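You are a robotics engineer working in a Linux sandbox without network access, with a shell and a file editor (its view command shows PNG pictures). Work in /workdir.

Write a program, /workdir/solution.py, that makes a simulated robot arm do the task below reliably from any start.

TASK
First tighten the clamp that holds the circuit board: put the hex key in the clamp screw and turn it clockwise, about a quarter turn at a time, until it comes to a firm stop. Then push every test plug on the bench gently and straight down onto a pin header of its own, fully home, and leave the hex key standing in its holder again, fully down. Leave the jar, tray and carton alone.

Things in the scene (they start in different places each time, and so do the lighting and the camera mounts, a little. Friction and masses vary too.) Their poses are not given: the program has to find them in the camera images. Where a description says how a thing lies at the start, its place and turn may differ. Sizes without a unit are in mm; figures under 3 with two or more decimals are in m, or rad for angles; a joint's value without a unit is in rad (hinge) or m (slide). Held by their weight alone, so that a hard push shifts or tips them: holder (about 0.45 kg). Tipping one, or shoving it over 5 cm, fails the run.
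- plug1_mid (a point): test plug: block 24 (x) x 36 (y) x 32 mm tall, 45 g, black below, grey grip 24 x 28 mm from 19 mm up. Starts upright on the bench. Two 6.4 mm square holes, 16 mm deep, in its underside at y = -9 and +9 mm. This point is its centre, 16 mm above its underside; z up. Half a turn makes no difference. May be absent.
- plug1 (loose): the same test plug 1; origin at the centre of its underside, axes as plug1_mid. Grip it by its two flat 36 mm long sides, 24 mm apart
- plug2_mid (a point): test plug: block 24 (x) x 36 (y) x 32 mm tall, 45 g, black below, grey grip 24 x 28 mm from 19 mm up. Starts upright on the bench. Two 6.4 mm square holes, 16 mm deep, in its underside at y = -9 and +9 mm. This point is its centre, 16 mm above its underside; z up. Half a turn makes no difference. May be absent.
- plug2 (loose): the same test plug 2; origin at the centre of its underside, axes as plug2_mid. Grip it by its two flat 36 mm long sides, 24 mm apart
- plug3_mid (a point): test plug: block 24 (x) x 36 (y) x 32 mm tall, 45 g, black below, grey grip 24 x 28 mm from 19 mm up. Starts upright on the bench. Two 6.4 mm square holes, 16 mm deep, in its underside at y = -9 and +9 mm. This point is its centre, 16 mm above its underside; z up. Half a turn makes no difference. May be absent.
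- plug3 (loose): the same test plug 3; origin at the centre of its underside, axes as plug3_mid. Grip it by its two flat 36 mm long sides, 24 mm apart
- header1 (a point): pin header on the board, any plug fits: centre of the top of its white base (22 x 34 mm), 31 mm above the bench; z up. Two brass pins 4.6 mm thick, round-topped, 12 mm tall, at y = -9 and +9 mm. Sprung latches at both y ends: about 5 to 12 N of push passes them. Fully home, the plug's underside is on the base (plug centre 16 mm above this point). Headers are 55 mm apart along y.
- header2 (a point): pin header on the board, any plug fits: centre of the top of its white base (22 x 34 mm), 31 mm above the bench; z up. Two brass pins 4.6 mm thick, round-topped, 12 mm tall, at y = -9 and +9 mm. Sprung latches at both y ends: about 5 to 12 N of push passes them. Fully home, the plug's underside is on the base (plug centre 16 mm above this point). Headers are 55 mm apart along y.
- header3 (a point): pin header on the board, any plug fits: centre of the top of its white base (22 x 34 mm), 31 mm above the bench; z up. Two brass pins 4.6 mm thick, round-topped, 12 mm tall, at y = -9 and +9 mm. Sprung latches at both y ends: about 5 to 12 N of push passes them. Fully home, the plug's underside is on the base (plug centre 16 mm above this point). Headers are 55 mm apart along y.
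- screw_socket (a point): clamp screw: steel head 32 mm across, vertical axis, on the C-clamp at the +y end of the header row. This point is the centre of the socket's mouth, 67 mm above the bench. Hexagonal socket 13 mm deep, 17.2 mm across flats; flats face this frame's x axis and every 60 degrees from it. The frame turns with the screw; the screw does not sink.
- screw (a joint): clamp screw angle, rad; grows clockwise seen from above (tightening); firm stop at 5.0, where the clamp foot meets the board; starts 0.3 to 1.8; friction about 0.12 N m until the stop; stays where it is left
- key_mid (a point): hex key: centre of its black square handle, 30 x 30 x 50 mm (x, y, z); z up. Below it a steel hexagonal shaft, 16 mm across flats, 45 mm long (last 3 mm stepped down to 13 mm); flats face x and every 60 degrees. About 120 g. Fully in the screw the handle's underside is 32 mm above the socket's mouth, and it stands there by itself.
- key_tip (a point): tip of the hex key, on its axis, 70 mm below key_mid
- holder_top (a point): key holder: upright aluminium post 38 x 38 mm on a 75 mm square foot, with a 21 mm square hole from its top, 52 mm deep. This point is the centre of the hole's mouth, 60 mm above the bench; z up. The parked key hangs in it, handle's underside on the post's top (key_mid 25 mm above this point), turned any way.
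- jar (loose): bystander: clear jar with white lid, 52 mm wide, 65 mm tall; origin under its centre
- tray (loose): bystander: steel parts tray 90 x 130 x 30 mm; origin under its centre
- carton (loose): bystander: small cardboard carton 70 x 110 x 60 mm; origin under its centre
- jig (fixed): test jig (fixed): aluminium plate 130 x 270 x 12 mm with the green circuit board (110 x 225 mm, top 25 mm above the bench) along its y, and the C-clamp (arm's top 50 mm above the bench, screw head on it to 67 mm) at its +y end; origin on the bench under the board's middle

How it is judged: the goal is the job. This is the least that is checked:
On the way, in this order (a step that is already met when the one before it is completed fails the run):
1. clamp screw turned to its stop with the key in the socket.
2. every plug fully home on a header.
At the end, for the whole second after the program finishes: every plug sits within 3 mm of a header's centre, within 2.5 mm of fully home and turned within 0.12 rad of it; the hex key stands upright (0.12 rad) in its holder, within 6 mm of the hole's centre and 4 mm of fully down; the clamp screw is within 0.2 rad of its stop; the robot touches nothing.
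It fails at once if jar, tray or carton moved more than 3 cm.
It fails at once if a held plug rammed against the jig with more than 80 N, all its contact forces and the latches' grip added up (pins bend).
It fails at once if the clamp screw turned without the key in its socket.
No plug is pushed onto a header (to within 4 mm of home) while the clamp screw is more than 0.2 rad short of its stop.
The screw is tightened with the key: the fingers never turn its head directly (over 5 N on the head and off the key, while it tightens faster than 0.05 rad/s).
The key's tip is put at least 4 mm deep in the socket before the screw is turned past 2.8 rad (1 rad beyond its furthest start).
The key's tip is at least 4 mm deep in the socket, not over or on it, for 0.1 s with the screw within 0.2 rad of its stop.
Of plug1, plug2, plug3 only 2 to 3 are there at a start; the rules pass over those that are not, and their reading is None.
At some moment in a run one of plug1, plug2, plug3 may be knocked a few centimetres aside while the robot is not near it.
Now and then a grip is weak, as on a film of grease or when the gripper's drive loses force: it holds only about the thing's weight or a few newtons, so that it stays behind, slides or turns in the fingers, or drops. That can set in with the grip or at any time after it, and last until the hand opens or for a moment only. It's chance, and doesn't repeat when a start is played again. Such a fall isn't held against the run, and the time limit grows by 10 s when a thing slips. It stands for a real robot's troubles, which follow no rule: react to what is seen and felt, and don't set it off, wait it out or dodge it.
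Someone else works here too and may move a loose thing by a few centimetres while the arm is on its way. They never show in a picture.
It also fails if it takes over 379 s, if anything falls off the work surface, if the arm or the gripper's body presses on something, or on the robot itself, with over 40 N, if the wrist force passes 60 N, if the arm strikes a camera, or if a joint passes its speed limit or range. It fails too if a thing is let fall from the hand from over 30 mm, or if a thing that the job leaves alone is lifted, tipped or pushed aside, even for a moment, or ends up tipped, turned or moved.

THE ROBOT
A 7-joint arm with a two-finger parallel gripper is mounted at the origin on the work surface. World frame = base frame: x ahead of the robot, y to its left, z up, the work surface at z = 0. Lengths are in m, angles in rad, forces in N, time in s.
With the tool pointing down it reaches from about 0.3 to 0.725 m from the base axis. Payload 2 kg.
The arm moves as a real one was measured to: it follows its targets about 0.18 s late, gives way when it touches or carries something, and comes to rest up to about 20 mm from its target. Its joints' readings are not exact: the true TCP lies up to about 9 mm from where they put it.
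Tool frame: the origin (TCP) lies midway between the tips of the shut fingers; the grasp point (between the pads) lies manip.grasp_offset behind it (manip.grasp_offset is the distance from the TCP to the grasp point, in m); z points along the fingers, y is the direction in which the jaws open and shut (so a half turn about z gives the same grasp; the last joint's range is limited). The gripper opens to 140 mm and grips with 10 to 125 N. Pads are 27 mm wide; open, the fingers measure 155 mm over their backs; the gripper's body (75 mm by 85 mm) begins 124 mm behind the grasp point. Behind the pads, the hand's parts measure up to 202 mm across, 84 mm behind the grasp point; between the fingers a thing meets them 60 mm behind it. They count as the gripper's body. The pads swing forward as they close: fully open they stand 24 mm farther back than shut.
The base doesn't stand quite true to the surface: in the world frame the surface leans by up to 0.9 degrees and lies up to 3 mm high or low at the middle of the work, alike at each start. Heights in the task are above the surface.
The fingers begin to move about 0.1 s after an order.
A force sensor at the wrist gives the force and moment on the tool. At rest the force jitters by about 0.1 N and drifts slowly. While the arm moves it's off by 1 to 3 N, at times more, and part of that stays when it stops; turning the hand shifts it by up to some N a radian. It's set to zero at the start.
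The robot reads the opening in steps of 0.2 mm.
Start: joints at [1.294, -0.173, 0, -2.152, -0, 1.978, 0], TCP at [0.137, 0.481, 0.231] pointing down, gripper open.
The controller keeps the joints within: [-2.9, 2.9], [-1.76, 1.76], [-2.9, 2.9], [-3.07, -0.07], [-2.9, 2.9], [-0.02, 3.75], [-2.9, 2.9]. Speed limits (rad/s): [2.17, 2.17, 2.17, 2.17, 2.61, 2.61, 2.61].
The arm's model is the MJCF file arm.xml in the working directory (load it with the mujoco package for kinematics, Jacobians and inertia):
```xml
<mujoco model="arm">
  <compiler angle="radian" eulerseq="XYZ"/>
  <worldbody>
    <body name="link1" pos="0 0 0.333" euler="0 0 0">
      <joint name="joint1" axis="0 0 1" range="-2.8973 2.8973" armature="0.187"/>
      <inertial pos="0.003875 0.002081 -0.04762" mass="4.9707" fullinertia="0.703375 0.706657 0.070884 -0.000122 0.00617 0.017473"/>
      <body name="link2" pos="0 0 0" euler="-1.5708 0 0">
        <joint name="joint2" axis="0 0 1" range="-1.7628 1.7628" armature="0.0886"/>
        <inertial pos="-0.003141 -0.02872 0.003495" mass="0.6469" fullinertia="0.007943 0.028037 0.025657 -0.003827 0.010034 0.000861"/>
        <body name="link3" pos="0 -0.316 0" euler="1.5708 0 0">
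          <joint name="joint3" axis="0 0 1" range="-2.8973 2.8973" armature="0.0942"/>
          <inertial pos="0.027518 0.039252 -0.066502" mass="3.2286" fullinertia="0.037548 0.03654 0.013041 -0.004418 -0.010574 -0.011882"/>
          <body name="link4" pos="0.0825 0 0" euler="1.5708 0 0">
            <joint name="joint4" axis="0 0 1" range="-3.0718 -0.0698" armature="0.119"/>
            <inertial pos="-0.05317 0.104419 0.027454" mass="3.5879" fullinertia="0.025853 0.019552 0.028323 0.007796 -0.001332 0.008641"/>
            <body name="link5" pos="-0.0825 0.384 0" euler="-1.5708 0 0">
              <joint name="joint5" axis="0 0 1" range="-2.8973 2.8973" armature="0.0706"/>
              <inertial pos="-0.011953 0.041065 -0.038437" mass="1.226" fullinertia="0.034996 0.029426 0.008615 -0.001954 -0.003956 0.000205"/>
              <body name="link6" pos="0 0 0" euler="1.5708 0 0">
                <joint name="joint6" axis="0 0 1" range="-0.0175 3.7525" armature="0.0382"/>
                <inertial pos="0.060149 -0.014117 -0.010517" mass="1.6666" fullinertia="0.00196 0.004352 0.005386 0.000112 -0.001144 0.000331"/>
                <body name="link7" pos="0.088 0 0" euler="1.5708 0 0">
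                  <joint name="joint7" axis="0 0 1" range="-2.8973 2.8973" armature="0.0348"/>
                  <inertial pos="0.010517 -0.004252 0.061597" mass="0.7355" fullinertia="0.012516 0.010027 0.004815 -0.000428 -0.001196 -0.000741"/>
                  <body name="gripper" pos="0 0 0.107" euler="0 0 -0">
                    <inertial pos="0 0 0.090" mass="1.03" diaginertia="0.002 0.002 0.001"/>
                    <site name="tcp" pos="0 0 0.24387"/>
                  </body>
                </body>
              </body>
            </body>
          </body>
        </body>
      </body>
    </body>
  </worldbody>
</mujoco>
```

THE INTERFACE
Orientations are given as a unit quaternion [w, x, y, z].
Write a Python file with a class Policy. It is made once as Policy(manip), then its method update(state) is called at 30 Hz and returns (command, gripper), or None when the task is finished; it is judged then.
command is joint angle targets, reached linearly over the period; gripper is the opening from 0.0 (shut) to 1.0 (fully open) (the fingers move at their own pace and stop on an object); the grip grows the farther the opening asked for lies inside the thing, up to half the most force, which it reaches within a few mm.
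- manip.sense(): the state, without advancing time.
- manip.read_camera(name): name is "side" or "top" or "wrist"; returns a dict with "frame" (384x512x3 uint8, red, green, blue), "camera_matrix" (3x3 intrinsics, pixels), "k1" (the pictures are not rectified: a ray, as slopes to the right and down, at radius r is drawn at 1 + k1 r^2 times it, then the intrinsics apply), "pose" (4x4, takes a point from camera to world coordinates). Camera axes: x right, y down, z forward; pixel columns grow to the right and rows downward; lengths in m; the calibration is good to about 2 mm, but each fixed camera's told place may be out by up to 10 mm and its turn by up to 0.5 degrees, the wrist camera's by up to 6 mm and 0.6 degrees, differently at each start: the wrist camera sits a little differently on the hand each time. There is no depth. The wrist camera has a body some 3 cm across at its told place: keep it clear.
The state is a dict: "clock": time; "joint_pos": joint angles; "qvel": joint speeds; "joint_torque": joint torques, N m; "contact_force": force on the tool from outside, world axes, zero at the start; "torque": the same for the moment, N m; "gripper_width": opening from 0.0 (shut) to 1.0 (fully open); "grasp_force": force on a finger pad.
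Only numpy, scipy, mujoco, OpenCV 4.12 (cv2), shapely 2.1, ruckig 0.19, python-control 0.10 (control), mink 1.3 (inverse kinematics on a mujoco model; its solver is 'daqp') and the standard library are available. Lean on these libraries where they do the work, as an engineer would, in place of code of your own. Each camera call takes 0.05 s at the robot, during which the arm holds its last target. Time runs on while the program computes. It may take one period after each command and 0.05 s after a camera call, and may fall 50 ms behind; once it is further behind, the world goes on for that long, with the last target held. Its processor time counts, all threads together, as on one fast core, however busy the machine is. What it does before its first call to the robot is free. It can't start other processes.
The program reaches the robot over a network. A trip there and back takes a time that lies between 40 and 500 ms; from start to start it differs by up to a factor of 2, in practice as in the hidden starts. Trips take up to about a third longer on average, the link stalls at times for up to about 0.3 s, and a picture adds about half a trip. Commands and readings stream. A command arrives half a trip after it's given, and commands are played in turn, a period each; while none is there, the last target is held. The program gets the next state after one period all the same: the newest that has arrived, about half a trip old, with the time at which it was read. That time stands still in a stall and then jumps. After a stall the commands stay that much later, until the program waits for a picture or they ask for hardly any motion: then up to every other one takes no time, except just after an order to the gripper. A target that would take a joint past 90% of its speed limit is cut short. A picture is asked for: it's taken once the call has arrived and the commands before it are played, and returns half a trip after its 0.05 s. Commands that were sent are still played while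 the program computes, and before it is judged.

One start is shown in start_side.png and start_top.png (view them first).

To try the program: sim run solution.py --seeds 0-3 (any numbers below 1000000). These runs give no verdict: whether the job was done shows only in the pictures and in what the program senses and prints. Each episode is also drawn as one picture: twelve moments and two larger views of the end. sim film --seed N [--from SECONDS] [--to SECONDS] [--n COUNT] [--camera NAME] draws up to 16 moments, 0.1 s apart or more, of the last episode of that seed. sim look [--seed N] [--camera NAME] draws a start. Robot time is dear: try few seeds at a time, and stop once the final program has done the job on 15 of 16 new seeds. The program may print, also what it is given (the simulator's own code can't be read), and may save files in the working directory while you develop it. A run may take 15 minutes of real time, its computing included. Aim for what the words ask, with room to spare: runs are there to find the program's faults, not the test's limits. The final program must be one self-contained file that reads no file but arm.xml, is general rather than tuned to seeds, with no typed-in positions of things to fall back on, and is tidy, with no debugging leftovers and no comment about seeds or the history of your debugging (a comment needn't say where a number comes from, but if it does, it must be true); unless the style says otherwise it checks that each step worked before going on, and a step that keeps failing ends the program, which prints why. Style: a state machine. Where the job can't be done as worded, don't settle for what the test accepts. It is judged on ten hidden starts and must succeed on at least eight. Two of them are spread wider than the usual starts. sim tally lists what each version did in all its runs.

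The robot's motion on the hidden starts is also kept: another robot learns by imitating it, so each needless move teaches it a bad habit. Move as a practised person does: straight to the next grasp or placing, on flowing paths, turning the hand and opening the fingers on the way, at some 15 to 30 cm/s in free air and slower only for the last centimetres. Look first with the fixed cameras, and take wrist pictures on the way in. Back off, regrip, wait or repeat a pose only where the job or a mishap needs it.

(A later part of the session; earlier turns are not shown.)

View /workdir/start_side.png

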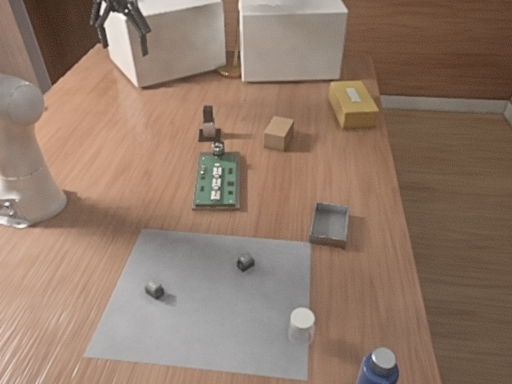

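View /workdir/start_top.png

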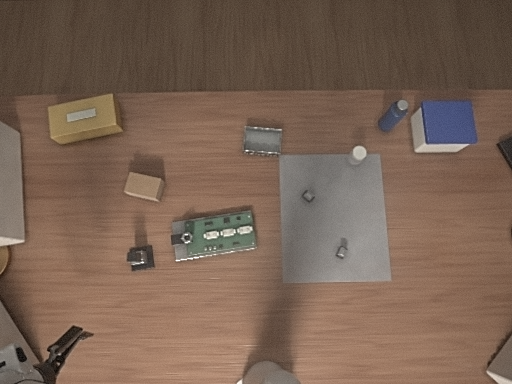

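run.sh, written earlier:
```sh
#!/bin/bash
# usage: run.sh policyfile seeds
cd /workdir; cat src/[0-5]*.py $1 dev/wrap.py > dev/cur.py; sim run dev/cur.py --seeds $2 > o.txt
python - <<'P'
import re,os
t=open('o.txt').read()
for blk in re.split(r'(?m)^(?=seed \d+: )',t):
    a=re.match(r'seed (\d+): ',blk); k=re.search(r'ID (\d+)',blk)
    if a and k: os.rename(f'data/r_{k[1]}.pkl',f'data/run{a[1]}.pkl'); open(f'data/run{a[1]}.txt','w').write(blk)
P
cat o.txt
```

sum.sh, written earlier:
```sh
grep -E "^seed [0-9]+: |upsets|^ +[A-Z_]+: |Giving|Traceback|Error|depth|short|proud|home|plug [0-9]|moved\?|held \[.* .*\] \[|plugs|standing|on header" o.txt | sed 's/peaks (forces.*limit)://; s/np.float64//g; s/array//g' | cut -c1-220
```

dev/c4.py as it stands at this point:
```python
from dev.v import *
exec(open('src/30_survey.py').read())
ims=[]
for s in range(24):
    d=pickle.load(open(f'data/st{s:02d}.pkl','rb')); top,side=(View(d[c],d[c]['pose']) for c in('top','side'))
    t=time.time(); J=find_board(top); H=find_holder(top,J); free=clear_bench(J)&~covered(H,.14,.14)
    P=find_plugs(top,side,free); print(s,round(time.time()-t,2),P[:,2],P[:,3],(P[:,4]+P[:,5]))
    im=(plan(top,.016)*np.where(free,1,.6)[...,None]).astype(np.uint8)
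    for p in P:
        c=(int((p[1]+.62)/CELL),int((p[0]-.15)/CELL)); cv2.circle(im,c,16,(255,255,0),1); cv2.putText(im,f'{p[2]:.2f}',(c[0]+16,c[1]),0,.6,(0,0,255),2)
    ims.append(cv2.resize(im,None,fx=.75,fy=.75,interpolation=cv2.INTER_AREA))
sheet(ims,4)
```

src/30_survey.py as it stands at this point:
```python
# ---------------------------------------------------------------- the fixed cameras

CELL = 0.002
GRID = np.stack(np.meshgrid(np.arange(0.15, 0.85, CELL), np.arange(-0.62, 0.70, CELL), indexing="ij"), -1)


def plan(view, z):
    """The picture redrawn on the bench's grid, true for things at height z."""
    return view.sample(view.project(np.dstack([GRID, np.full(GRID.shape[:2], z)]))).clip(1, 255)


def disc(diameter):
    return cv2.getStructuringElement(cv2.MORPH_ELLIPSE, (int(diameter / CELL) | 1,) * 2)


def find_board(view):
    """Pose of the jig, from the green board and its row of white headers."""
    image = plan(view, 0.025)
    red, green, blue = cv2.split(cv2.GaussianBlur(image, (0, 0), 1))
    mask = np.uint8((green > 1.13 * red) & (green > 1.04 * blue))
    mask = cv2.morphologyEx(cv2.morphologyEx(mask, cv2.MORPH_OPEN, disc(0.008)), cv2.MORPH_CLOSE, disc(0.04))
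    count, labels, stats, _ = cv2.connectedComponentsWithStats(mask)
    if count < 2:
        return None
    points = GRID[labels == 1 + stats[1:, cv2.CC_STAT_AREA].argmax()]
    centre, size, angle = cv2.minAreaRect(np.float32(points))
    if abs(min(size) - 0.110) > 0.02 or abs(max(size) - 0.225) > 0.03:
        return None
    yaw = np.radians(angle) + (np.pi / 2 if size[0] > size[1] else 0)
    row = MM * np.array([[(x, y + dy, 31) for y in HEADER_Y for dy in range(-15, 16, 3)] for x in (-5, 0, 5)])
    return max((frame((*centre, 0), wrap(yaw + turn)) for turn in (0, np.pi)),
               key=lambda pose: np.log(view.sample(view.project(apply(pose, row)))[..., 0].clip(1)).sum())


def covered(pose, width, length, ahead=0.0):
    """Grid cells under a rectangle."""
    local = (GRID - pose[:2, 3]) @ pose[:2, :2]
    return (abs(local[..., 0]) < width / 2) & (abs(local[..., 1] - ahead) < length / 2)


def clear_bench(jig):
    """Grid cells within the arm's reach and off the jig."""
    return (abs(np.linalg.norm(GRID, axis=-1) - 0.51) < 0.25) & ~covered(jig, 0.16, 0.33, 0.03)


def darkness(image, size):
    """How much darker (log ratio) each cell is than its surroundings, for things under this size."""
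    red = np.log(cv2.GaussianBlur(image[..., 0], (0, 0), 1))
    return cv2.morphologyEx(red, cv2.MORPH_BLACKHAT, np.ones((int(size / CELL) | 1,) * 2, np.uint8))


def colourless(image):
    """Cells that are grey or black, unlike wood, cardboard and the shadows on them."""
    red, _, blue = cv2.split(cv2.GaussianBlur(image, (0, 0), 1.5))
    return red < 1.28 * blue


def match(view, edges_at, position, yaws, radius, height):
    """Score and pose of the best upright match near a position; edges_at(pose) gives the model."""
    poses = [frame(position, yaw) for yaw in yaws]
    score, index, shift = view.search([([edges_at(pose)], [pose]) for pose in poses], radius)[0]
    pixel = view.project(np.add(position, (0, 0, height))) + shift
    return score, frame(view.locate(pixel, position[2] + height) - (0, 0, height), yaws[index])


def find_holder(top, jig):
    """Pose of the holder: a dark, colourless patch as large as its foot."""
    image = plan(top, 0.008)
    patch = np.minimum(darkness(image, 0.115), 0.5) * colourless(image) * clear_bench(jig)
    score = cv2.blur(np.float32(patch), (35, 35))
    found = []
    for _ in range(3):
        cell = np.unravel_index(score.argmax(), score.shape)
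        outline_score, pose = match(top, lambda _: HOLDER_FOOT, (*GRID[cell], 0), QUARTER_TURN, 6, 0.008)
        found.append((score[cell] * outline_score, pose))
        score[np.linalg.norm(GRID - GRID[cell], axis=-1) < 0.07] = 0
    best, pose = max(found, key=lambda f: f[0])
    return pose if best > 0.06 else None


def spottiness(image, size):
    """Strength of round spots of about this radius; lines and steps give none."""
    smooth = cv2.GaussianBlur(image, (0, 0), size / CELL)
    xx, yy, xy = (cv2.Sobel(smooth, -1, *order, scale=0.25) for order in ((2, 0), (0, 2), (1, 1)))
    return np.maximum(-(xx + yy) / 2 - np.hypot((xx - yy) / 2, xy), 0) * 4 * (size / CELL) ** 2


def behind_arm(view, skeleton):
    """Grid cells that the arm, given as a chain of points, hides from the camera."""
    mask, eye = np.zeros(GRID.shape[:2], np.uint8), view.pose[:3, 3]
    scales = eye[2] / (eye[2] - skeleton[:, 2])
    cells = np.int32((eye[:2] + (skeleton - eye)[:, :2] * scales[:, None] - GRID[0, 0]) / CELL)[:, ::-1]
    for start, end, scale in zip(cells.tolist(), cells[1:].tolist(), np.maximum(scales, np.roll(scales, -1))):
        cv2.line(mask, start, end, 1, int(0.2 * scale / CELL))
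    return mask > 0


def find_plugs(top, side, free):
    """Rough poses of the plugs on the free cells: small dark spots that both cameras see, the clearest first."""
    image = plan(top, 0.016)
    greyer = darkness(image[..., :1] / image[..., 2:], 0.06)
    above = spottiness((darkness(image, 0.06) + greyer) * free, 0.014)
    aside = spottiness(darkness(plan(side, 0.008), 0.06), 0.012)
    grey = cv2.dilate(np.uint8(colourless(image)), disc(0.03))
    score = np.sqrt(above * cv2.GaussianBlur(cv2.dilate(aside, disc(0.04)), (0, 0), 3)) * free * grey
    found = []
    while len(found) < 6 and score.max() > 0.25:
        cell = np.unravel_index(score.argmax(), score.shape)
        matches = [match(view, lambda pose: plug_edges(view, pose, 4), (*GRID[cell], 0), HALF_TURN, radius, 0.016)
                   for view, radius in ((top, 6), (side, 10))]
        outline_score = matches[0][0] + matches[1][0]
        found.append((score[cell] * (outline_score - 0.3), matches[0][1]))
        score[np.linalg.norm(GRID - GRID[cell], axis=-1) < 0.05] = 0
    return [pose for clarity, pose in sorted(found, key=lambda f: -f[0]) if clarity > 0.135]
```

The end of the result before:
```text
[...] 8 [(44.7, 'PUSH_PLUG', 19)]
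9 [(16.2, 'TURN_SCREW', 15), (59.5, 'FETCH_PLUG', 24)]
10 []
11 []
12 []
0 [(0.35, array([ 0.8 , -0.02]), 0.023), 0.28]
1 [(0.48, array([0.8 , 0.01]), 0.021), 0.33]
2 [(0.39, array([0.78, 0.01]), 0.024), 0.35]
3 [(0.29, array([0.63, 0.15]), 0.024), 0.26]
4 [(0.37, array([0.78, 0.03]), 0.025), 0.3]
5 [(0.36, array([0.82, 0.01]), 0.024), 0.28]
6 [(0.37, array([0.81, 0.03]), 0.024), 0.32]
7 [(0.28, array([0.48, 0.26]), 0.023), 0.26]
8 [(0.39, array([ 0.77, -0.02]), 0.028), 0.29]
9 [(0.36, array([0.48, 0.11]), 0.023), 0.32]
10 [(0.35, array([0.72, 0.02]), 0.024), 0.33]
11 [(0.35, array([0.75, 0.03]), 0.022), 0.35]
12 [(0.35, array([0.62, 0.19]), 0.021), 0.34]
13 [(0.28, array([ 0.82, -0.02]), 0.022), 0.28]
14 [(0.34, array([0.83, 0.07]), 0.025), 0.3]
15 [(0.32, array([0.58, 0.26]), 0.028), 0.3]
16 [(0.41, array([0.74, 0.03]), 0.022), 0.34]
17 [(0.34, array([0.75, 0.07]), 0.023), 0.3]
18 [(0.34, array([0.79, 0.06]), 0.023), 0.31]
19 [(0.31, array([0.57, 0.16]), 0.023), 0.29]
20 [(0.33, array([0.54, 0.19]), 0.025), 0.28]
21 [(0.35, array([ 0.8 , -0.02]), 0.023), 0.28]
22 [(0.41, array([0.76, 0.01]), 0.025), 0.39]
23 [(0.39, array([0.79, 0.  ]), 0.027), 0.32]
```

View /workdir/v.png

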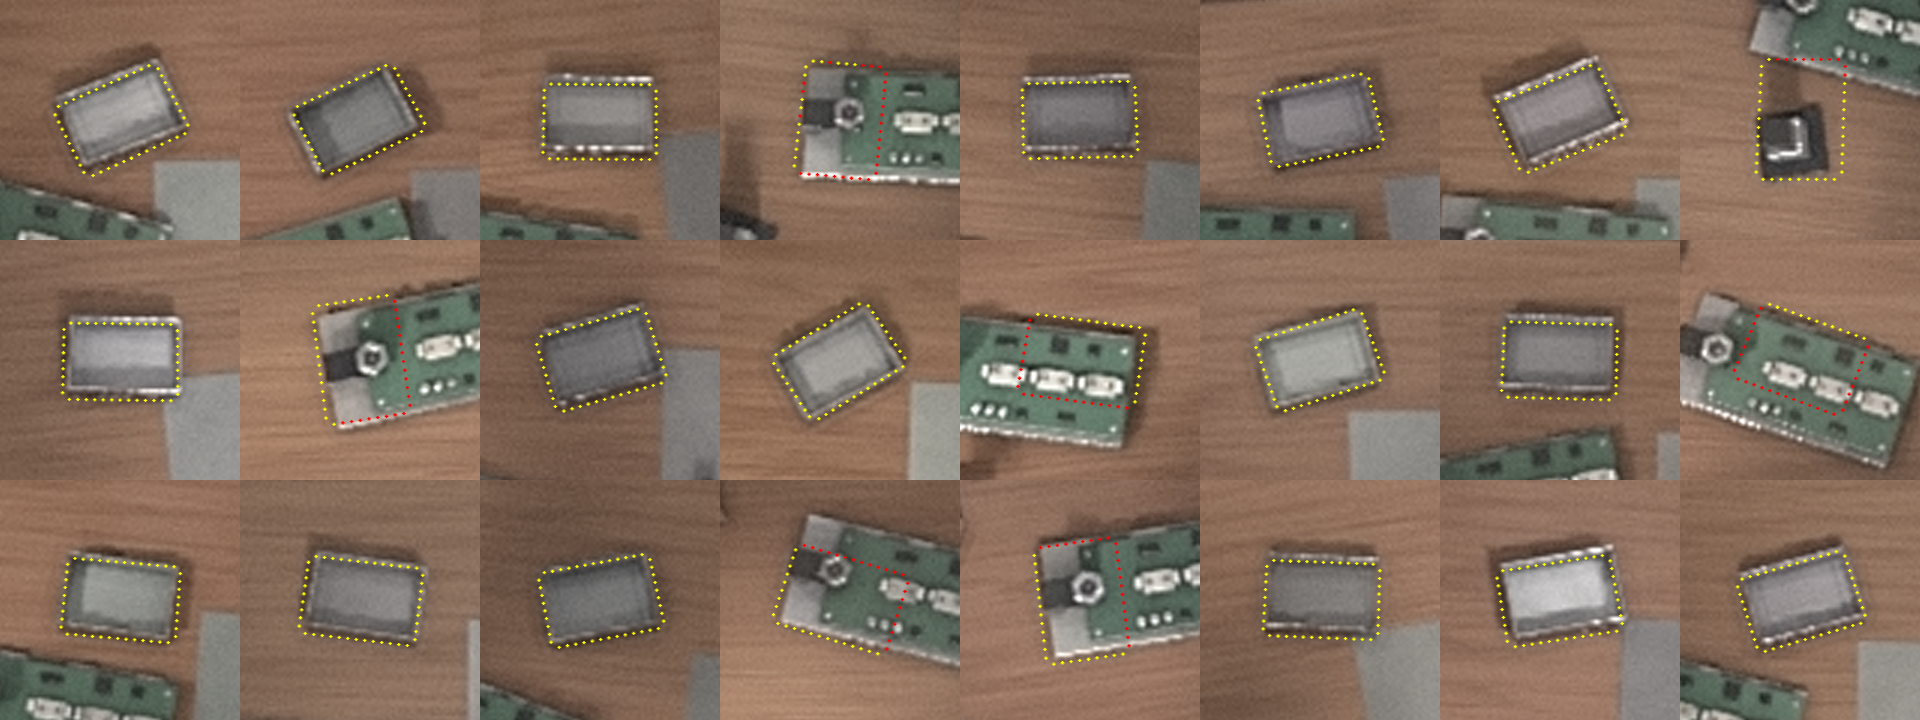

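```bash
cd /workdir; python - <<'E'
s=open('src/30_survey.py').read()
a=s.index('def behind_arm')
s=s[:a]+'''def find_tray(top, jig):
    """Grid cells on and beside the tray: a colourless patch wider than any plug, smaller than a mat."""
    grey = colourless(plan(top, 0.02)) & ~covered(jig, 0.14, 0.31, 0.03)
    cores = cv2.erode(cv2.morphologyEx(np.uint8(grey), cv2.MORPH_CLOSE, disc(0.01)), disc(0.06), borderValue=1)
    _, labels, stats, _ = cv2.connectedComponentsWithStats(cores)
    small = stats[:, cv2.CC_STAT_AREA] * CELL ** 2 < 0.006
    return cv2.dilate(np.uint8(small[labels]), np.ones((int(0.1 / CELL) | 1,) * 2, np.uint8)) > 0


def side_spots(side):
    """Small dark spots on the bench in the side camera's picture."""
    return spottiness(darkness(plan(side, 0.008), 0.06), 0.012)


def near(place, radius):
    return np.linalg.norm(GRID - place[:2], axis=-1) < radius


def peak(score):
    return np.unravel_index(score.argmax(), score.shape)


def find_plugs(top, side, free):
    """Rough poses of the plugs on the free cells: small dark spots that both cameras see, the clearest first."""
    image = plan(top, 0.016)
    greyer = darkness(image[..., :1] / image[..., 2:], 0.06)
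    above = spottiness((darkness(image, 0.06) + greyer) * free, 0.014)
    aside = cv2.GaussianBlur(cv2.dilate(side_spots(side), disc(0.04)), (0, 0), 3)
    score = np.sqrt(above * aside) * free * cv2.dilate(np.uint8(colourless(image)), disc(0.03))
    found = []
    while len(found) < 6 and score.max() > 0.2:
        place = GRID[peak(score)]
        (upper, pose), (lower, _) = (match(view, lambda at: plug_edges(view, at, 4), (*place, 0), HALF_TURN, radius, 0.016)
                                     for view, radius in ((top, 6), (side, 10)))
        found.append((score.max() * (upper + lower - 0.4), pose))
        score[near(place, 0.05)] = 0
    found.sort(key=lambda f: -f[0])
    print("clarity", [(round(float(c), 2), p[:2, 3].round(2).tolist()) for c, p in found]) #DBG
    return [pose for clarity, pose in found[:3] if clarity > 0.135]


def follow_plugs(plugs, before, now, free):
    """Shift each plug whose spot has gone between two of side_spots' maps to the new spot near it."""
    fresh = (now - cv2.dilate(before, disc(0.016))) * free
    for plug in plugs:
        old = peak(before * near(plug[:2, 3], 0.035))
        new = peak(fresh * near(GRID[old], 0.15))
        print("    follow", before[old].round(2), now[old].round(2), fresh[new].round(2), GRID[new] - GRID[old]) #DBG
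        if now[old] < 0.5 * before[old] and fresh[new] > 0.3 * before[old]:
            plug[:2, 3] += GRID[new] - GRID[old]
            fresh[near(GRID[new], 0.03)] = 0


'''
s=s.replace("np.unravel_index(score.argmax(), score.shape)\n        outline_score","peak(score)\n        outline_score").replace("score[np.linalg.norm(GRID - GRID[cell], axis=-1) < 0.07] = 0","score[near(GRID[cell], 0.07)] = 0")
open('src/30_survey.py','w').write(s)
E
cat > dev/c4.py <<'E'
from dev.v import *
ims=[]
for s in range(24):
    d=pickle.load(open(f'data/st{s:02d}.pkl','rb')); top,side=(View(d[c],BASE@d[c]['pose']) for c in('top','side'))
    t=time.time(); J=find_board(top); H=find_holder(top,J); free=clear_bench(J)&~covered(H,.14,.14)&~find_tray(top,J)
    print(s,end=' '); P=find_plugs(top,side,free)
    im=(plan(top,.016)*np.where(free,1,.6)[...,None]).astype(np.uint8)
    for p in P:
        c=(int((p[1,3]+.62)/CELL),int((p[0,3]-.15)/CELL)); cv2.circle(im,c,16,(255,255,0),1)
    ims.append(cv2.resize(im,None,fx=.6,fy=.6,interpolation=cv2.INTER_AREA))
print(time.time()-t); sheet(ims,4)
E
python -m dev.c4
```

View /workdir/v.png

```text
0 clarity [(0.83, [0.3, -0.37]), (0.35, [0.65, -0.28])]
1 clarity [(0.48, [0.61, -0.12]), (0.33, [0.52, -0.39]), (0.18, [0.61, -0.11]), (0.11, [0.68, -0.05])]
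2 clarity [(0.44, [0.51, -0.34]), (0.39, [0.38, -0.22])]
3 clarity [(0.39, [0.46, -0.03]), (0.36, [0.56, -0.19])]
4 clarity [(0.28, [0.47, -0.33]), (0.23, [0.48, -0.22]), (0.23, [0.55, -0.25])]
5 clarity [(0.57, [0.47, -0.21]), (0.46, [0.47, -0.08])]
6 clarity [(0.49, [0.53, -0.21]), (0.4, [0.43, -0.35])]
7 clarity [(0.52, [0.33, -0.34]), (0.48, [0.62, -0.08])]
8 clarity [(0.34, [0.48, -0.22]), (0.27, [0.58, -0.19])]
9 clarity [(0.43, [0.5, -0.19]), (0.4, [0.45, -0.27]), (0.36, [0.66, -0.16])]
10 clarity [(0.27, [0.41, -0.09]), (0.24, [0.56, -0.11]), (0.22, [0.49, -0.2])]
11 clarity [(0.34, [0.55, -0.22]), (0.32, [0.35, -0.24])]
12 clarity [(0.59, [0.37, -0.21]), (0.56, [0.55, -0.28]), (0.52, [0.6, -0.13])]
13 clarity [(0.58, [0.31, -0.3]), (0.49, [0.54, -0.05]), (0.41, [0.53, -0.19])]
14 clarity [(0.61, [0.38, -0.22]), (0.37, [0.47, -0.23])]
15 clarity [(0.51, [0.67, -0.22]), (0.51, [0.53, -0.1]), (0.09, [0.68, -0.23])]
16 clarity [(0.42, [0.38, -0.34]), (0.33, [0.63, -0.3]), (0.14, [0.63, -0.3])]
17 clarity [(0.51, [0.45, -0.3]), (0.47, [0.35, -0.23])]
18 clarity [(0.54, [0.37, -0.33]), (0.46, [0.39, -0.22])]
19 clarity [(0.75, [0.31, -0.3]), (0.4, [0.64, -0.28])]
20 clarity [(0.54, [0.37, -0.36]), (0.53, [0.42, -0.21]), (0.12, [0.16, 0.59])]
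21 clarity [(0.39, [0.46, -0.34]), (0.37, [0.5, -0.26]), (0.22, [0.55, -0.11])]
22 clarity [(0.45, [0.52, -0.04]), (0.41, [0.53, -0.23]), (0.39, [0.61, -0.19])]
23 clarity [(0.55, [0.38, -0.21]), (0.5, [0.5, -0.19]), (0.5, [0.46, -0.35])]
0.3321495056152344
```

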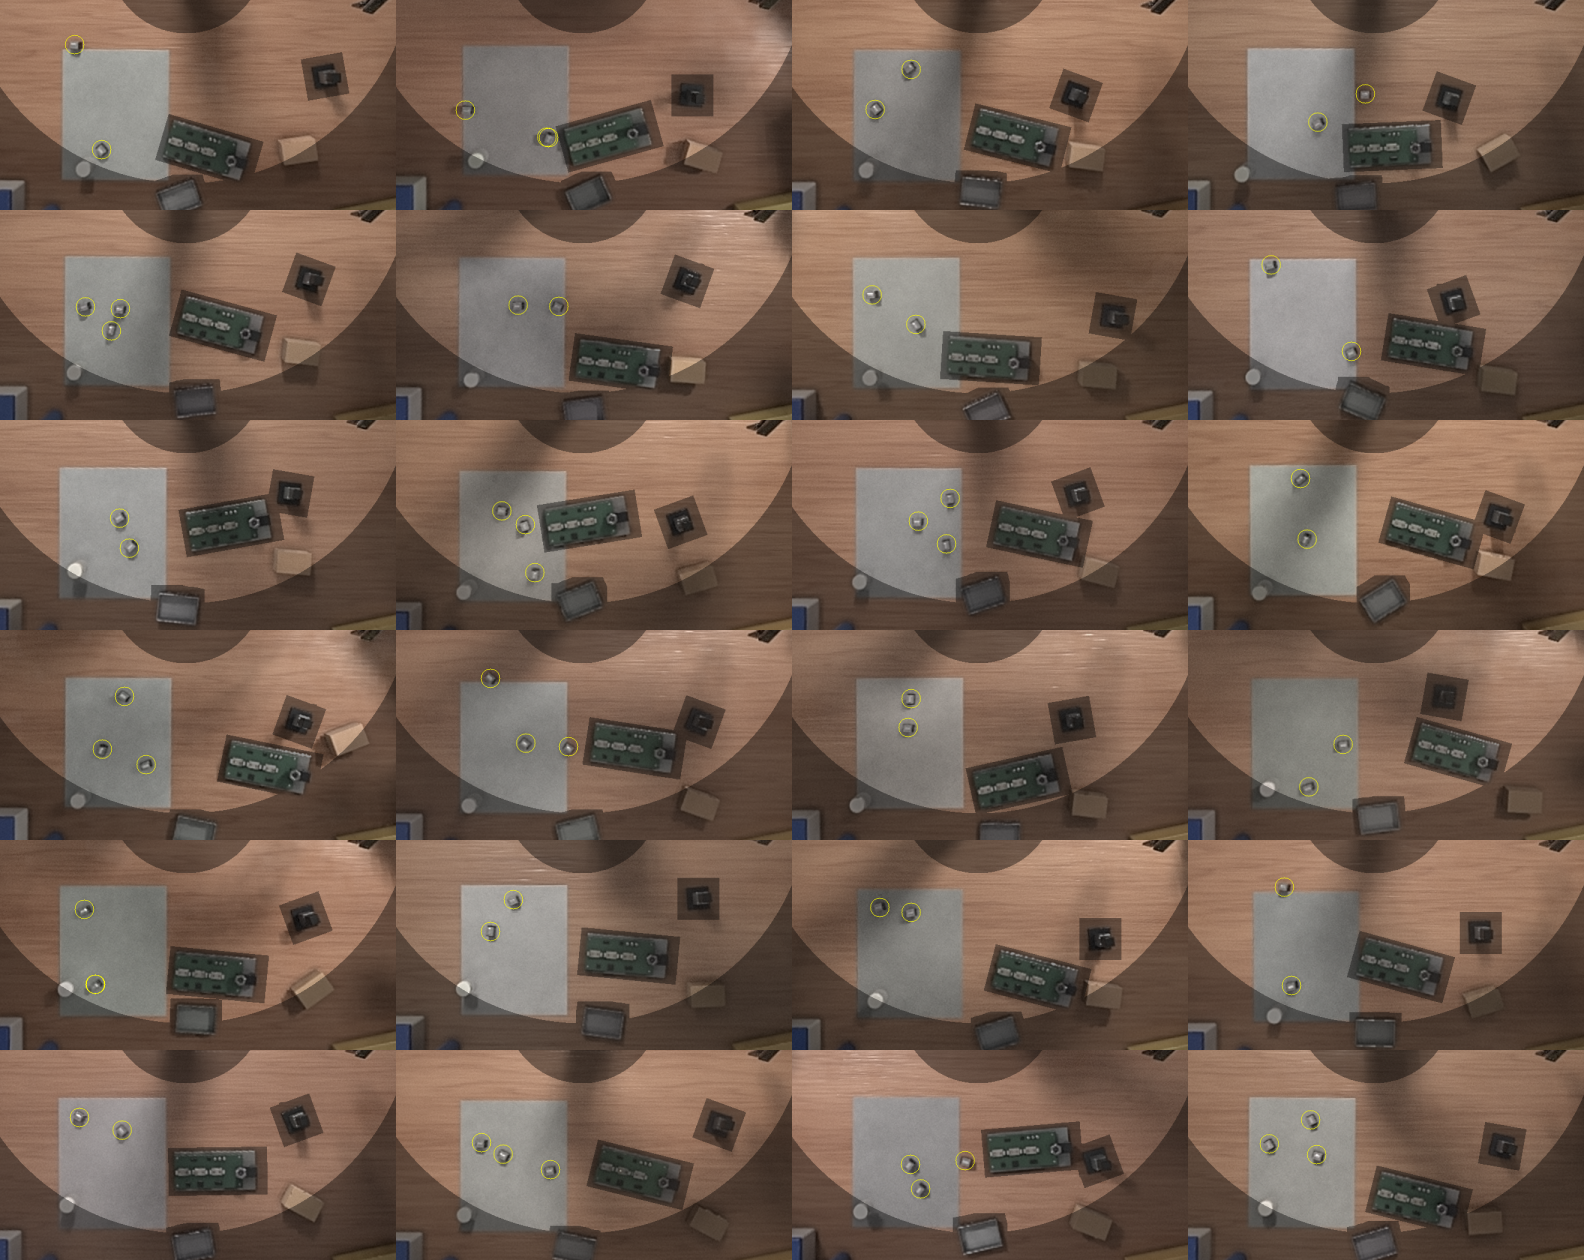

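```bash
cd /workdir; cat src/00_head.py src/10_fit.py src/20_models.py src/30_survey.py
```

```bash
cd /workdir; cat src/40_wrist.py src/50_arm.py
```

```bash
cd /workdir; cat src/60_policy.py
```

```bash
cd /workdir; cat dev/run.sh dev/sum.sh dev/wrap.py dev/c4.py dev/pv.py dev/v.py; ls . dev data | head -150
```

```text
"""Tighten the board clamp with the hex key, park the key, and push every test plug onto a header.

The fixed cameras give rough places. The wrist camera, calibrated on the finger pads, fits edge
models to each thing on the way in. The arm is soft and has dry friction in its joints, so the
targets sent carry a feed-forward offset, which also sets the force of a push.
Policy is the state machine; each state yields once per control period and returns the next state.
"""
import collections
import functools
import itertools
from enum import Enum, auto
from typing import NamedTuple

import cv2
import mink
import mujoco
import numpy as np
import ruckig

MM = 0.001
DT = 1 / 30
MAX_OPENING = 0.140
FAINT_EDGE = 7.0        # grey levels per pixel at which an edge counts half
EDGE_NOISE = 0.4        # pixels


# ---------------------------------------------------------------- geometry

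def frame(position=(0, 0, 0), yaw=0.0, lean=(0, 0, 0)):
    """4x4 pose: a turn about z, then a small rotation vector, then a shift."""
    c, s = np.cos(yaw), np.sin(yaw)
    pose = np.eye(4)
    pose[:3, :3] = cv2.Rodrigues(np.array(lean, float))[0] @ [[c, -s, 0], [s, c, 0], [0, 0, 1]]
    pose[:3, 3] = position
    return pose


def apply(pose, points):
    return np.asarray(points, float) @ pose[:3, :3].T + pose[:3, 3]


def heading(pose):
    return np.arctan2(pose[1, 0], pose[0, 0])


def wrap(angle, period=2 * np.pi):
    return (angle + period / 2) % period - period / 2


# ---------------------------------------------------------------- edge fitting

ANY, BRIGHT, DARK, GREEN, GREY = range(5)       # how a face looks beside its surroundings
CONTRAST = np.float32([[0, 0, 0], [-1, -1, -1], [1, 1, 1], [1.5, -3, 1.5], [2.4, 0, -2]]) / 3     # RGB change outwards


class Edges:
    """Points along a model's edges, with their directions and the contrast expected there.

    Lines are given in mm and run anticlockwise round the face they bound, as the camera sees it."""

    def __init__(self, lines, step=3.0, inset=1.5):
        points, along, look = [], [], []
        for start, end, kind in lines:
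            start, end = np.array(start, float), np.array(end, float)
            length = np.linalg.norm(end - start)
            for s in np.linspace(inset, length - inset, max(2, round(length / step))):
                points.append(start + (end - start) * s / length)
                along.append((end - start) / length)
                look.append(kind)
        self.points, self.along, self.look = np.array(points) * MM, np.array(along), np.array(look)


def outline(corners, kind=ANY):
    return [(a, b, kind) for a, b in zip(corners, [*corners[1:], corners[0]])]


def rectangle(width, length, z, x=0.0, y=0.0):
    return [(x + i * width / 2, y + j * length / 2, z) for i, j in ((1, -1), (1, 1), (-1, 1), (-1, -1))]


def hexagon(flats, z):
    radius = flats / np.sqrt(3)
    return [(radius * np.cos(a), radius * np.sin(a), z) for a in np.pi / 6 + np.arange(6) * np.pi / 3]


class Fit(NamedTuple):
    x: np.ndarray           # the fitted parameters
    support: np.ndarray     # for each part, the share of its visible points that lie on an edge
    spread: np.ndarray      # standard deviation of each parameter


class View:
    """One picture with its camera model."""

    def __init__(self, shot, pose):
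        self.image = shot["frame"].astype(np.float32)
        self.matrix, self.k1, self.pose = np.asarray(shot["camera_matrix"]), shot["k1"], np.asarray(pose)
        self.hidden = np.zeros(self.image.shape[:2], np.uint8)

    def project(self, points):
        local = (points - self.pose[:3, 3]) @ self.pose[:3, :3]
        slopes = local[..., :2] / local[..., 2:]
        slopes = slopes * (1 + self.k1 * (slopes ** 2).sum(-1, keepdims=True))
        return slopes * np.diag(self.matrix)[:2] + self.matrix[:2, 2]

    def locate(self, pixel, z):
        """The point at height z that is drawn at this pixel."""
        slopes = cv2.undistortPoints(np.float64([[pixel]]), self.matrix, np.array([self.k1, 0, 0, 0]))
        ray = self.pose[:3, :3] @ [*slopes.ravel(), 1]
        return self.pose[:3, 3] + ray * (z - self.pose[2, 3]) / ray[2]

    def sample(self, pixels):
        return cv2.remap(self.image, pixels.astype(np.float32), None, cv2.INTER_CUBIC,
                         borderMode=cv2.BORDER_REPLICATE)

    def hide(self, points):
        """Leave out of all fits whatever lies behind the hull of these points."""
        cv2.fillConvexPoly(self.hidden, cv2.convexHull(np.int32(self.project(points).round())), 1)

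    def visible(self, pixels):
        rows, cols = self.hidden.shape
        inside = ((pixels > 4) & (pixels < [cols - 5, rows - 5])).all(-1)
        u, v = np.int32(np.where(inside[:, None], pixels, 0).round()).T
        return inside & (self.hidden[v, u] == 0)

    def draw(self, parts, poses):
        """Pixels of the parts' edge points and the outward normals there."""
        pixels = self.pixels(parts, poses)
        ahead = np.vstack([apply(p, e.points + MM * e.along) for e, p in zip(parts, poses)])
        along = self.project(ahead) - pixels
        along /= np.linalg.norm(along, axis=1, keepdims=True)
        return pixels, np.c_[-along[:, 1], along[:, 0]]

    def pixels(self, parts, poses):
        return self.project(np.vstack([apply(p, e.points) for e, p in zip(parts, poses)]))

    def find_edges(self, pixels, normals, look, reach):
        """Offset (pixels) and strength of the best edge along each normal."""
        steps = np.arange(-reach - 1, reach + 1.01, 0.5)
        line = pixels[:, None] + steps[:, None] * normals[:, None]
        across = normals[:, None, ::-1] * [1, -1]
        profile = sum(self.sample(line + k * across) for k in (-1, 0, 1)) / 3
        rise = profile[:, 2:] - profile[:, :-2]
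        response = np.where(look[:, None] == ANY, np.sqrt((rise ** 2).mean(2)),
                            (rise * CONTRAST[look][:, None]).sum(2))
        left, mid, right = response[:, :-2], response[:, 1:-1], response[:, 2:]
        steps = steps[2:-2]
        peaks = np.where((mid >= left) & (mid > right) & (mid > 0), mid, 0)
        best = (np.sqrt(peaks) * np.exp(-0.5 * (steps / reach) ** 2)).argmax(1)
        at = np.arange(len(best)), best
        bend = np.minimum(left[at] - 2 * mid[at] + right[at], -1e-6)
        return steps[best] + np.clip(0.25 * (left[at] - right[at]) / bend, -0.3, 0.3), peaks[at]

    def fit(self, parts, place, prior, sigma, start=None, reaches=(4, 3, 2, 1.5, 1.5)):
        """Robust Gauss-Newton fit of the parameters x; place(x) gives the pose of each part."""
        prior, sigma = np.array(prior, float), np.array(sigma, float)
        x = prior.copy() if start is None else np.array(start, float)
        look = np.concatenate([e.look for e in parts])
        for reach in reaches:
            pixels, normals = self.draw(parts, place(x))
            seen = self.visible(pixels)
            offset, strength = self.find_edges(pixels, normals, look, reach)
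            jacobian = np.stack([((self.pixels(parts, place(x + d)) - pixels) * normals).sum(1)
                                 for d in np.eye(len(x)) * 1e-5], 1) / 1e-5
            trust = seen * strength ** 2 / (strength ** 2 + FAINT_EDGE ** 2) / EDGE_NOISE ** 2
            step = np.zeros(len(x))
            for scale in (reach, reach / 2, reach / 3, reach / 4):
                weight = trust / (1 + ((offset - jacobian @ step) / scale) ** 2) ** 2
                information = jacobian.T @ (weight[:, None] * jacobian) + np.diag(sigma ** -2)
                step = np.linalg.solve(information, jacobian.T @ (weight * offset) + (prior - x) / sigma ** 2)
            x += step
        good = seen & (abs(offset - jacobian @ step) < 0.7) & (strength > FAINT_EDGE / 2)
        cuts = np.cumsum([len(e.look) for e in parts])[:-1]
        support = [g.sum() / max(s.sum(), len(s) / 4) for g, s in zip(np.split(good, cuts), np.split(seen, cuts))]
        return Fit(x, np.array(support), np.sqrt(np.diag(np.linalg.inv(information))))

    def search(self, candidates, radius):
        """Slide each candidate (parts and their poses) over the picture, up to radius pixels.

        Returns (score, index of the candidate, shift in pixels) for each, the best first."""
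        drawn = [self.draw(*candidate) for candidate in candidates]
        every = np.vstack([pixels for pixels, _ in drawn])
        low = np.floor(every.min(0)).astype(int) - radius - 1
        high = np.ceil(every.max(0)).astype(int) + radius + 2
        grid = np.stack(np.meshgrid(*map(np.arange, low, high)), -1).astype(np.float32)
        patch = cv2.remap(self.image, grid, None, cv2.INTER_NEAREST, borderMode=cv2.BORDER_REPLICATE)
        hidden = cv2.remap(self.hidden, grid, None, cv2.INTER_NEAREST, borderValue=1) > 0
        patch = cv2.GaussianBlur(patch, (0, 0), 0.7)
        gx, gy = (cv2.Sobel(patch, -1, *order, scale=1 / 8) for order in ((1, 0), (0, 1)))

        @functools.cache
        def slopes(look):
            x, y = (gx, gy) if look == ANY else (g @ CONTRAST[look][:, None] for g in (gx, gy))
            xx, xy, yy = ((a * b).mean(2) for a, b in ((x, x), (x, y), (y, y)))
            return x[..., 0], y[..., 0], xx, xy, yy, xx + yy + (FAINT_EDGE / 2) ** 2

        @functools.cache
        def evidence(look, direction):
            x, y, xx, xy, yy, total = slopes(look)
            c, s = float(np.cos(direction * np.pi / 12)), float(np.sin(direction * np.pi / 12))
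            share = (c * c * xx + 2 * c * s * xy + s * s * yy) / total
            return np.where(hidden, np.float32(0.2), share * share * (look == ANY or c * x + s * y > 0))

        size, found = 2 * radius + 1, []
        for index, (pixels, normals) in enumerate(drawn):
            looks = np.concatenate([edges.look for edges in candidates[index][0]])
            directions = np.round(np.arctan2(normals[:, 1], normals[:, 0]) * 12 / np.pi).astype(int)
            directions %= np.where(looks == ANY, 12, 24)
            score = np.zeros((size, size), np.float32)
            for (u, v), look, direction in zip(np.round(pixels).astype(int) - low - radius, looks, directions):
                score += evidence(look, direction)[v:v + size, u:u + size]
            _, top, _, where = cv2.minMaxLoc(score)
            found.append((top / len(pixels), index, np.array(where) - radius))
        return sorted(found, key=lambda f: -f[0])


# ---------------------------------------------------------------- what things look like

def pad_lines(side):
    """Outline of a fully open pad, in the tool frame."""
    inner, outer, tip = side * 70.0, side * 76.0, -28.3
    corners = [(12.5, inner - side * 0.15, tip - 40), (12.5, inner, tip), (-12.5, inner, tip),
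               (-12.5, outer, tip), (-12.5, outer + side * 0.15, tip - 40)]
    return outline(corners[::side])[:-1]


OPEN_PADS = Edges(pad_lines(1) + pad_lines(-1), step=1.5, inset=1.2)


def finger_hulls(opening):
    """Corners (tool frame) of convex pieces that cover the pads and links at this opening."""
    y = opening / 2 / MM
    z = -3 - 24 * (opening / MAX_OPENING) ** 2.5
    pad = [(14.5, y - 0.7, z + 2), (14.5, y + 8.5, z + 2), (14.5, y - 0.7, z - 68), (14.5, y + 8.5, z - 68)]
    links = [(15, y, z - 60), (15, y + 14, z - 60), (15, y + 32, z - 72), (20, 4, -150), (15, 30 + y / 2, -150)]
    return [MM * np.array([(i * a, side * b, c) for a, b, c in piece for i in (1, -1)])
            for piece in (pad, links) for side in (1, -1)]


def calibrate_mount(shot, told):
    """Correct the wrist camera's place on the hand, from where it sees the open pads."""
    view, centre = View(shot, told), told[:3, 3]

    def place(x):
        return [frame(centre + x[:3], 0, x[3:]) @ frame(-centre)]

    _, _, shift = view.search([([OPEN_PADS], [np.eye(4)])], 20)[0]
    start = [*(told[:2, :2] @ shift * 0.2 / view.matrix[0, 0]), 0, 0, 0, 0]
    fit = view.fit([OPEN_PADS], place, np.zeros(6), [0.0025] * 3 + [0.003] * 3, start, (8, 8, 6, 4, 3, 2))
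    return np.linalg.inv(place(fit.x)[0]) @ told if fit.support[0] > 0.6 else None


HEADER_Y = (-82.5, -27.5, 27.5)         # mm along the board, the one farthest from the clamp first
SOCKET_AT = np.array([0, 102.5, 67]) * MM
KEY_PARKED = 0.015                      # height of the key's tip in the holder
CHIPS = ((10.0, 20.4, 28, -40.2, -47.3), (12.2, 12.9, 28, -42.1, 2.7), (14.7, 15.1, 27.5, 39.9, -67.2),
         (21.1, 21.2, 27.5, 39.8, -27.3), (13.2, 26.6, 27.7, 37.9, 32.3))

BOARD = Edges(outline(rectangle(110, 225, 25), GREEN), step=6, inset=3)
CHIP_TOPS = Edges([line for chip in CHIPS for line in outline(rectangle(*chip))], step=4, inset=2.5)
HEADER_BASES = [Edges(outline(rectangle(23, 34.6, 31, 0, y), BRIGHT)[::2], step=2.5, inset=2) for y in HEADER_Y]
SCREW_HEAD = Edges(outline(hexagon(16.8, 0), DARK) + outline(hexagon(32.4, 0), BRIGHT), step=2, inset=2)
HOLDER_FOOT = Edges(outline(rectangle(74.4, 74.4, 8), GREY), step=4, inset=4)
HOLDER_TOP = Edges(outline(rectangle(38.6, 38.6, 60), BRIGHT) + outline(rectangle(20.6, 20.6, 60), DARK), step=2.5, inset=2)
HANDLE_TOP = Edges(outline(rectangle(29.3, 29.3, 95)), step=2, inset=2.5)       # the key's origin is its tip


QUARTER_TURN, HALF_TURN = np.arange(9) * np.pi / 18, np.arange(18) * np.pi / 18


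# A key in the hand, its -x side towards the camera: the handle's edges, and the shoulder of the shaft.
HELD_HANDLE = Edges([((-12.9, 11, 45), (-12.9, -11, 45), ANY), ((-14.4, 11, 95), (-14.4, -11, 95), ANY),
                     ((14.2, -11, 95), (14.2, 11, 95), ANY)], step=1.5, inset=0)
FLAT_AHEAD = Edges(outline([(-4, 6.9, 3), (-8, 4.6, 3), (-8, -4.6, 3), (-4, -6.9, 3)])[:-1], 0.7, 0.7)
CORNER_AHEAD = Edges(outline([(-4.6, 8, 3), (-9.24, 0, 3), (-4.6, -8, 3)])[:-1], 0.7, 0.9)
HELD_KEY = [[HELD_HANDLE, FLAT_AHEAD], [HELD_HANDLE, CORNER_AHEAD]]


def box_lines(width, length, bottom, top, eye):
    """The top face of an upright box and, on the sides that face the eye, its foot line."""
    lines = outline(rectangle(width, length, top))
    for start, end, kind in outline(rectangle(width, length, bottom)):
        middle = np.add(start, end)[:2] / 2
        if (eye[:2] - middle) @ middle > 0:
            lines.append((start, end, kind))
    return lines


def plug_edges(view, pose, step=2.0):
    """The edges of a plug that show from this view."""
    eye = apply(np.linalg.inv(pose), view.pose[:3, 3]) / MM
    lines = outline(rectangle(24, 28, 32)) + outline(rectangle(10.2, 20, 32.5), BRIGHT)
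    lines += [line for line in box_lines(24, 36, 0, 19, eye)[4:]]
    for end in (1, -1):
        if (eye[1] * end - 14) * 13 > -4 * (eye[2] - 32):
            lines.append(((12 * end, 18 * end, 19), (-12 * end, 18 * end, 19), ANY))
    return Edges(lines, step, inset=2)


# ---------------------------------------------------------------- the fixed cameras

CELL = 0.002
GRID = np.stack(np.meshgrid(np.arange(0.15, 0.85, CELL), np.arange(-0.62, 0.70, CELL), indexing="ij"), -1)


def plan(view, z):
    """The picture redrawn on the bench's grid, true for things at height z."""
    return view.sample(view.project(np.dstack([GRID, np.full(GRID.shape[:2], z)]))).clip(1, 255)


def disc(diameter):
    return cv2.getStructuringElement(cv2.MORPH_ELLIPSE, (int(diameter / CELL) | 1,) * 2)


def find_board(view):
    """Pose of the jig, from the green board and its row of white headers."""
    image = plan(view, 0.025)
    red, green, blue = cv2.split(cv2.GaussianBlur(image, (0, 0), 1))
    mask = np.uint8((green > 1.13 * red) & (green > 1.04 * blue))
    mask = cv2.morphologyEx(cv2.morphologyEx(mask, cv2.MORPH_OPEN, disc(0.008)), cv2.MORPH_CLOSE, disc(0.04))
    count, labels, stats, _ = cv2.connectedComponentsWithStats(mask)
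    if count < 2:
        return None
    points = GRID[labels == 1 + stats[1:, cv2.CC_STAT_AREA].argmax()]
    centre, size, angle = cv2.minAreaRect(np.float32(points))
    if abs(min(size) - 0.110) > 0.02 or abs(max(size) - 0.225) > 0.03:
        return None
    yaw = np.radians(angle) + (np.pi / 2 if size[0] > size[1] else 0)
    row = MM * np.array([[(x, y + dy, 31) for y in HEADER_Y for dy in range(-15, 16, 3)] for x in (-5, 0, 5)])
    return max((frame((*centre, 0), wrap(yaw + turn)) for turn in (0, np.pi)),
               key=lambda pose: np.log(view.sample(view.project(apply(pose, row)))[..., 0].clip(1)).sum())


def covered(pose, width, length, ahead=0.0):
    """Grid cells under a rectangle."""
    local = (GRID - pose[:2, 3]) @ pose[:2, :2]
    return (abs(local[..., 0]) < width / 2) & (abs(local[..., 1] - ahead) < length / 2)


def clear_bench(jig):
    """Grid cells within the arm's reach and off the jig."""
    return (abs(np.linalg.norm(GRID, axis=-1) - 0.51) < 0.25) & ~covered(jig, 0.16, 0.33, 0.03)


def darkness(image, size):
    """How much darker (log ratio) each cell is than its surroundings, for things under this size."""
    red = np.log(cv2.GaussianBlur(image[..., 0], (0, 0), 1))
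    return cv2.morphologyEx(red, cv2.MORPH_BLACKHAT, np.ones((int(size / CELL) | 1,) * 2, np.uint8))


def colourless(image):
    """Cells that are grey or black, unlike wood, cardboard and the shadows on them."""
    red, _, blue = cv2.split(cv2.GaussianBlur(image, (0, 0), 1.5))
    return red < 1.28 * blue


def match(view, edges_at, position, yaws, radius, height):
    """Score and pose of the best upright match near a position; edges_at(pose) gives the model."""
    poses = [frame(position, yaw) for yaw in yaws]
    score, index, shift = view.search([([edges_at(pose)], [pose]) for pose in poses], radius)[0]
    pixel = view.project(np.add(position, (0, 0, height))) + shift
    return score, frame(view.locate(pixel, position[2] + height) - (0, 0, height), yaws[index])


def find_holder(top, jig):
    """Pose of the holder: a dark, colourless patch as large as its foot."""
    image = plan(top, 0.008)
    patch = np.minimum(darkness(image, 0.115), 0.5) * colourless(image) * clear_bench(jig)
    score = cv2.blur(np.float32(patch), (35, 35))
    found = []
    for _ in range(3):
        cell = peak(score)
        outline_score, pose = match(top, lambda _: HOLDER_FOOT, (*GRID[cell], 0), QUARTER_TURN, 6, 0.008)
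        found.append((score[cell] * outline_score, pose))
        score[near(GRID[cell], 0.07)] = 0
    best, pose = max(found, key=lambda f: f[0])
    return pose if best > 0.06 else None


def spottiness(image, size):
    """Strength of round spots of about this radius; lines and steps give none."""
    smooth = cv2.GaussianBlur(image, (0, 0), size / CELL)
    xx, yy, xy = (cv2.Sobel(smooth, -1, *order, scale=0.25) for order in ((2, 0), (0, 2), (1, 1)))
    return np.maximum(-(xx + yy) / 2 - np.hypot((xx - yy) / 2, xy), 0) * 4 * (size / CELL) ** 2


def find_tray(top, jig):
    """Grid cells on and beside the tray: a colourless patch wider than any plug, smaller than a mat."""
    grey = colourless(plan(top, 0.02)) & ~covered(jig, 0.14, 0.31, 0.03)
    cores = cv2.erode(cv2.morphologyEx(np.uint8(grey), cv2.MORPH_CLOSE, disc(0.01)), disc(0.06), borderValue=1)
    _, labels, stats, _ = cv2.connectedComponentsWithStats(cores)
    small = stats[:, cv2.CC_STAT_AREA] * CELL ** 2 < 0.006
    return cv2.dilate(np.uint8(small[labels]), np.ones((int(0.1 / CELL) | 1,) * 2, np.uint8)) > 0


def side_spots(side):
    """Small dark spots on the bench in the side camera's picture."""
    return spottiness(darkness(plan(side, 0.008), 0.06), 0.012)


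def near(place, radius):
    return np.linalg.norm(GRID - place[:2], axis=-1) < radius


def peak(score):
    return np.unravel_index(score.argmax(), score.shape)


def find_plugs(top, side, free):
    """Rough poses of the plugs on the free cells: small dark spots that both cameras see, the clearest first."""
    image = plan(top, 0.016)
    greyer = darkness(image[..., :1] / image[..., 2:], 0.06)
    above = spottiness((darkness(image, 0.06) + greyer) * free, 0.014)
    aside = cv2.GaussianBlur(cv2.dilate(side_spots(side), disc(0.04)), (0, 0), 3)
    score = np.sqrt(above * aside) * free * cv2.dilate(np.uint8(colourless(image)), disc(0.03))
    found = []
    while len(found) < 6 and score.max() > 0.2:
        place = GRID[peak(score)]
        (upper, pose), (lower, _) = (match(view, lambda at: plug_edges(view, at, 4), (*place, 0), HALF_TURN, radius, 0.016)
                                     for view, radius in ((top, 6), (side, 10)))
        found.append((score.max() * (upper + lower - 0.4), pose))
        score[near(place, 0.05)] = 0
    found.sort(key=lambda f: -f[0])
    print("clarity", [(round(float(c), 2), p[:2, 3].round(2).tolist()) for c, p in found]) #DBG
    return [pose for clarity, pose in found[:3] if clarity > 0.135]


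def follow_plugs(plugs, before, now, free):
    """Shift each plug whose spot has gone between two of side_spots' maps to the new spot near it."""
    fresh = (now - cv2.dilate(before, disc(0.016))) * free
    for plug in plugs:
        old = peak(before * near(plug[:2, 3], 0.035))
        new = peak(fresh * near(GRID[old], 0.15))
        print("    follow", before[old].round(2), now[old].round(2), fresh[new].round(2), GRID[new] - GRID[old]) #DBG
        if now[old] < 0.5 * before[old] and fresh[new] > 0.3 * before[old]:
            plug[:2, 3] += GRID[new] - GRID[old]
            fresh[near(GRID[new], 0.03)] = 0
```

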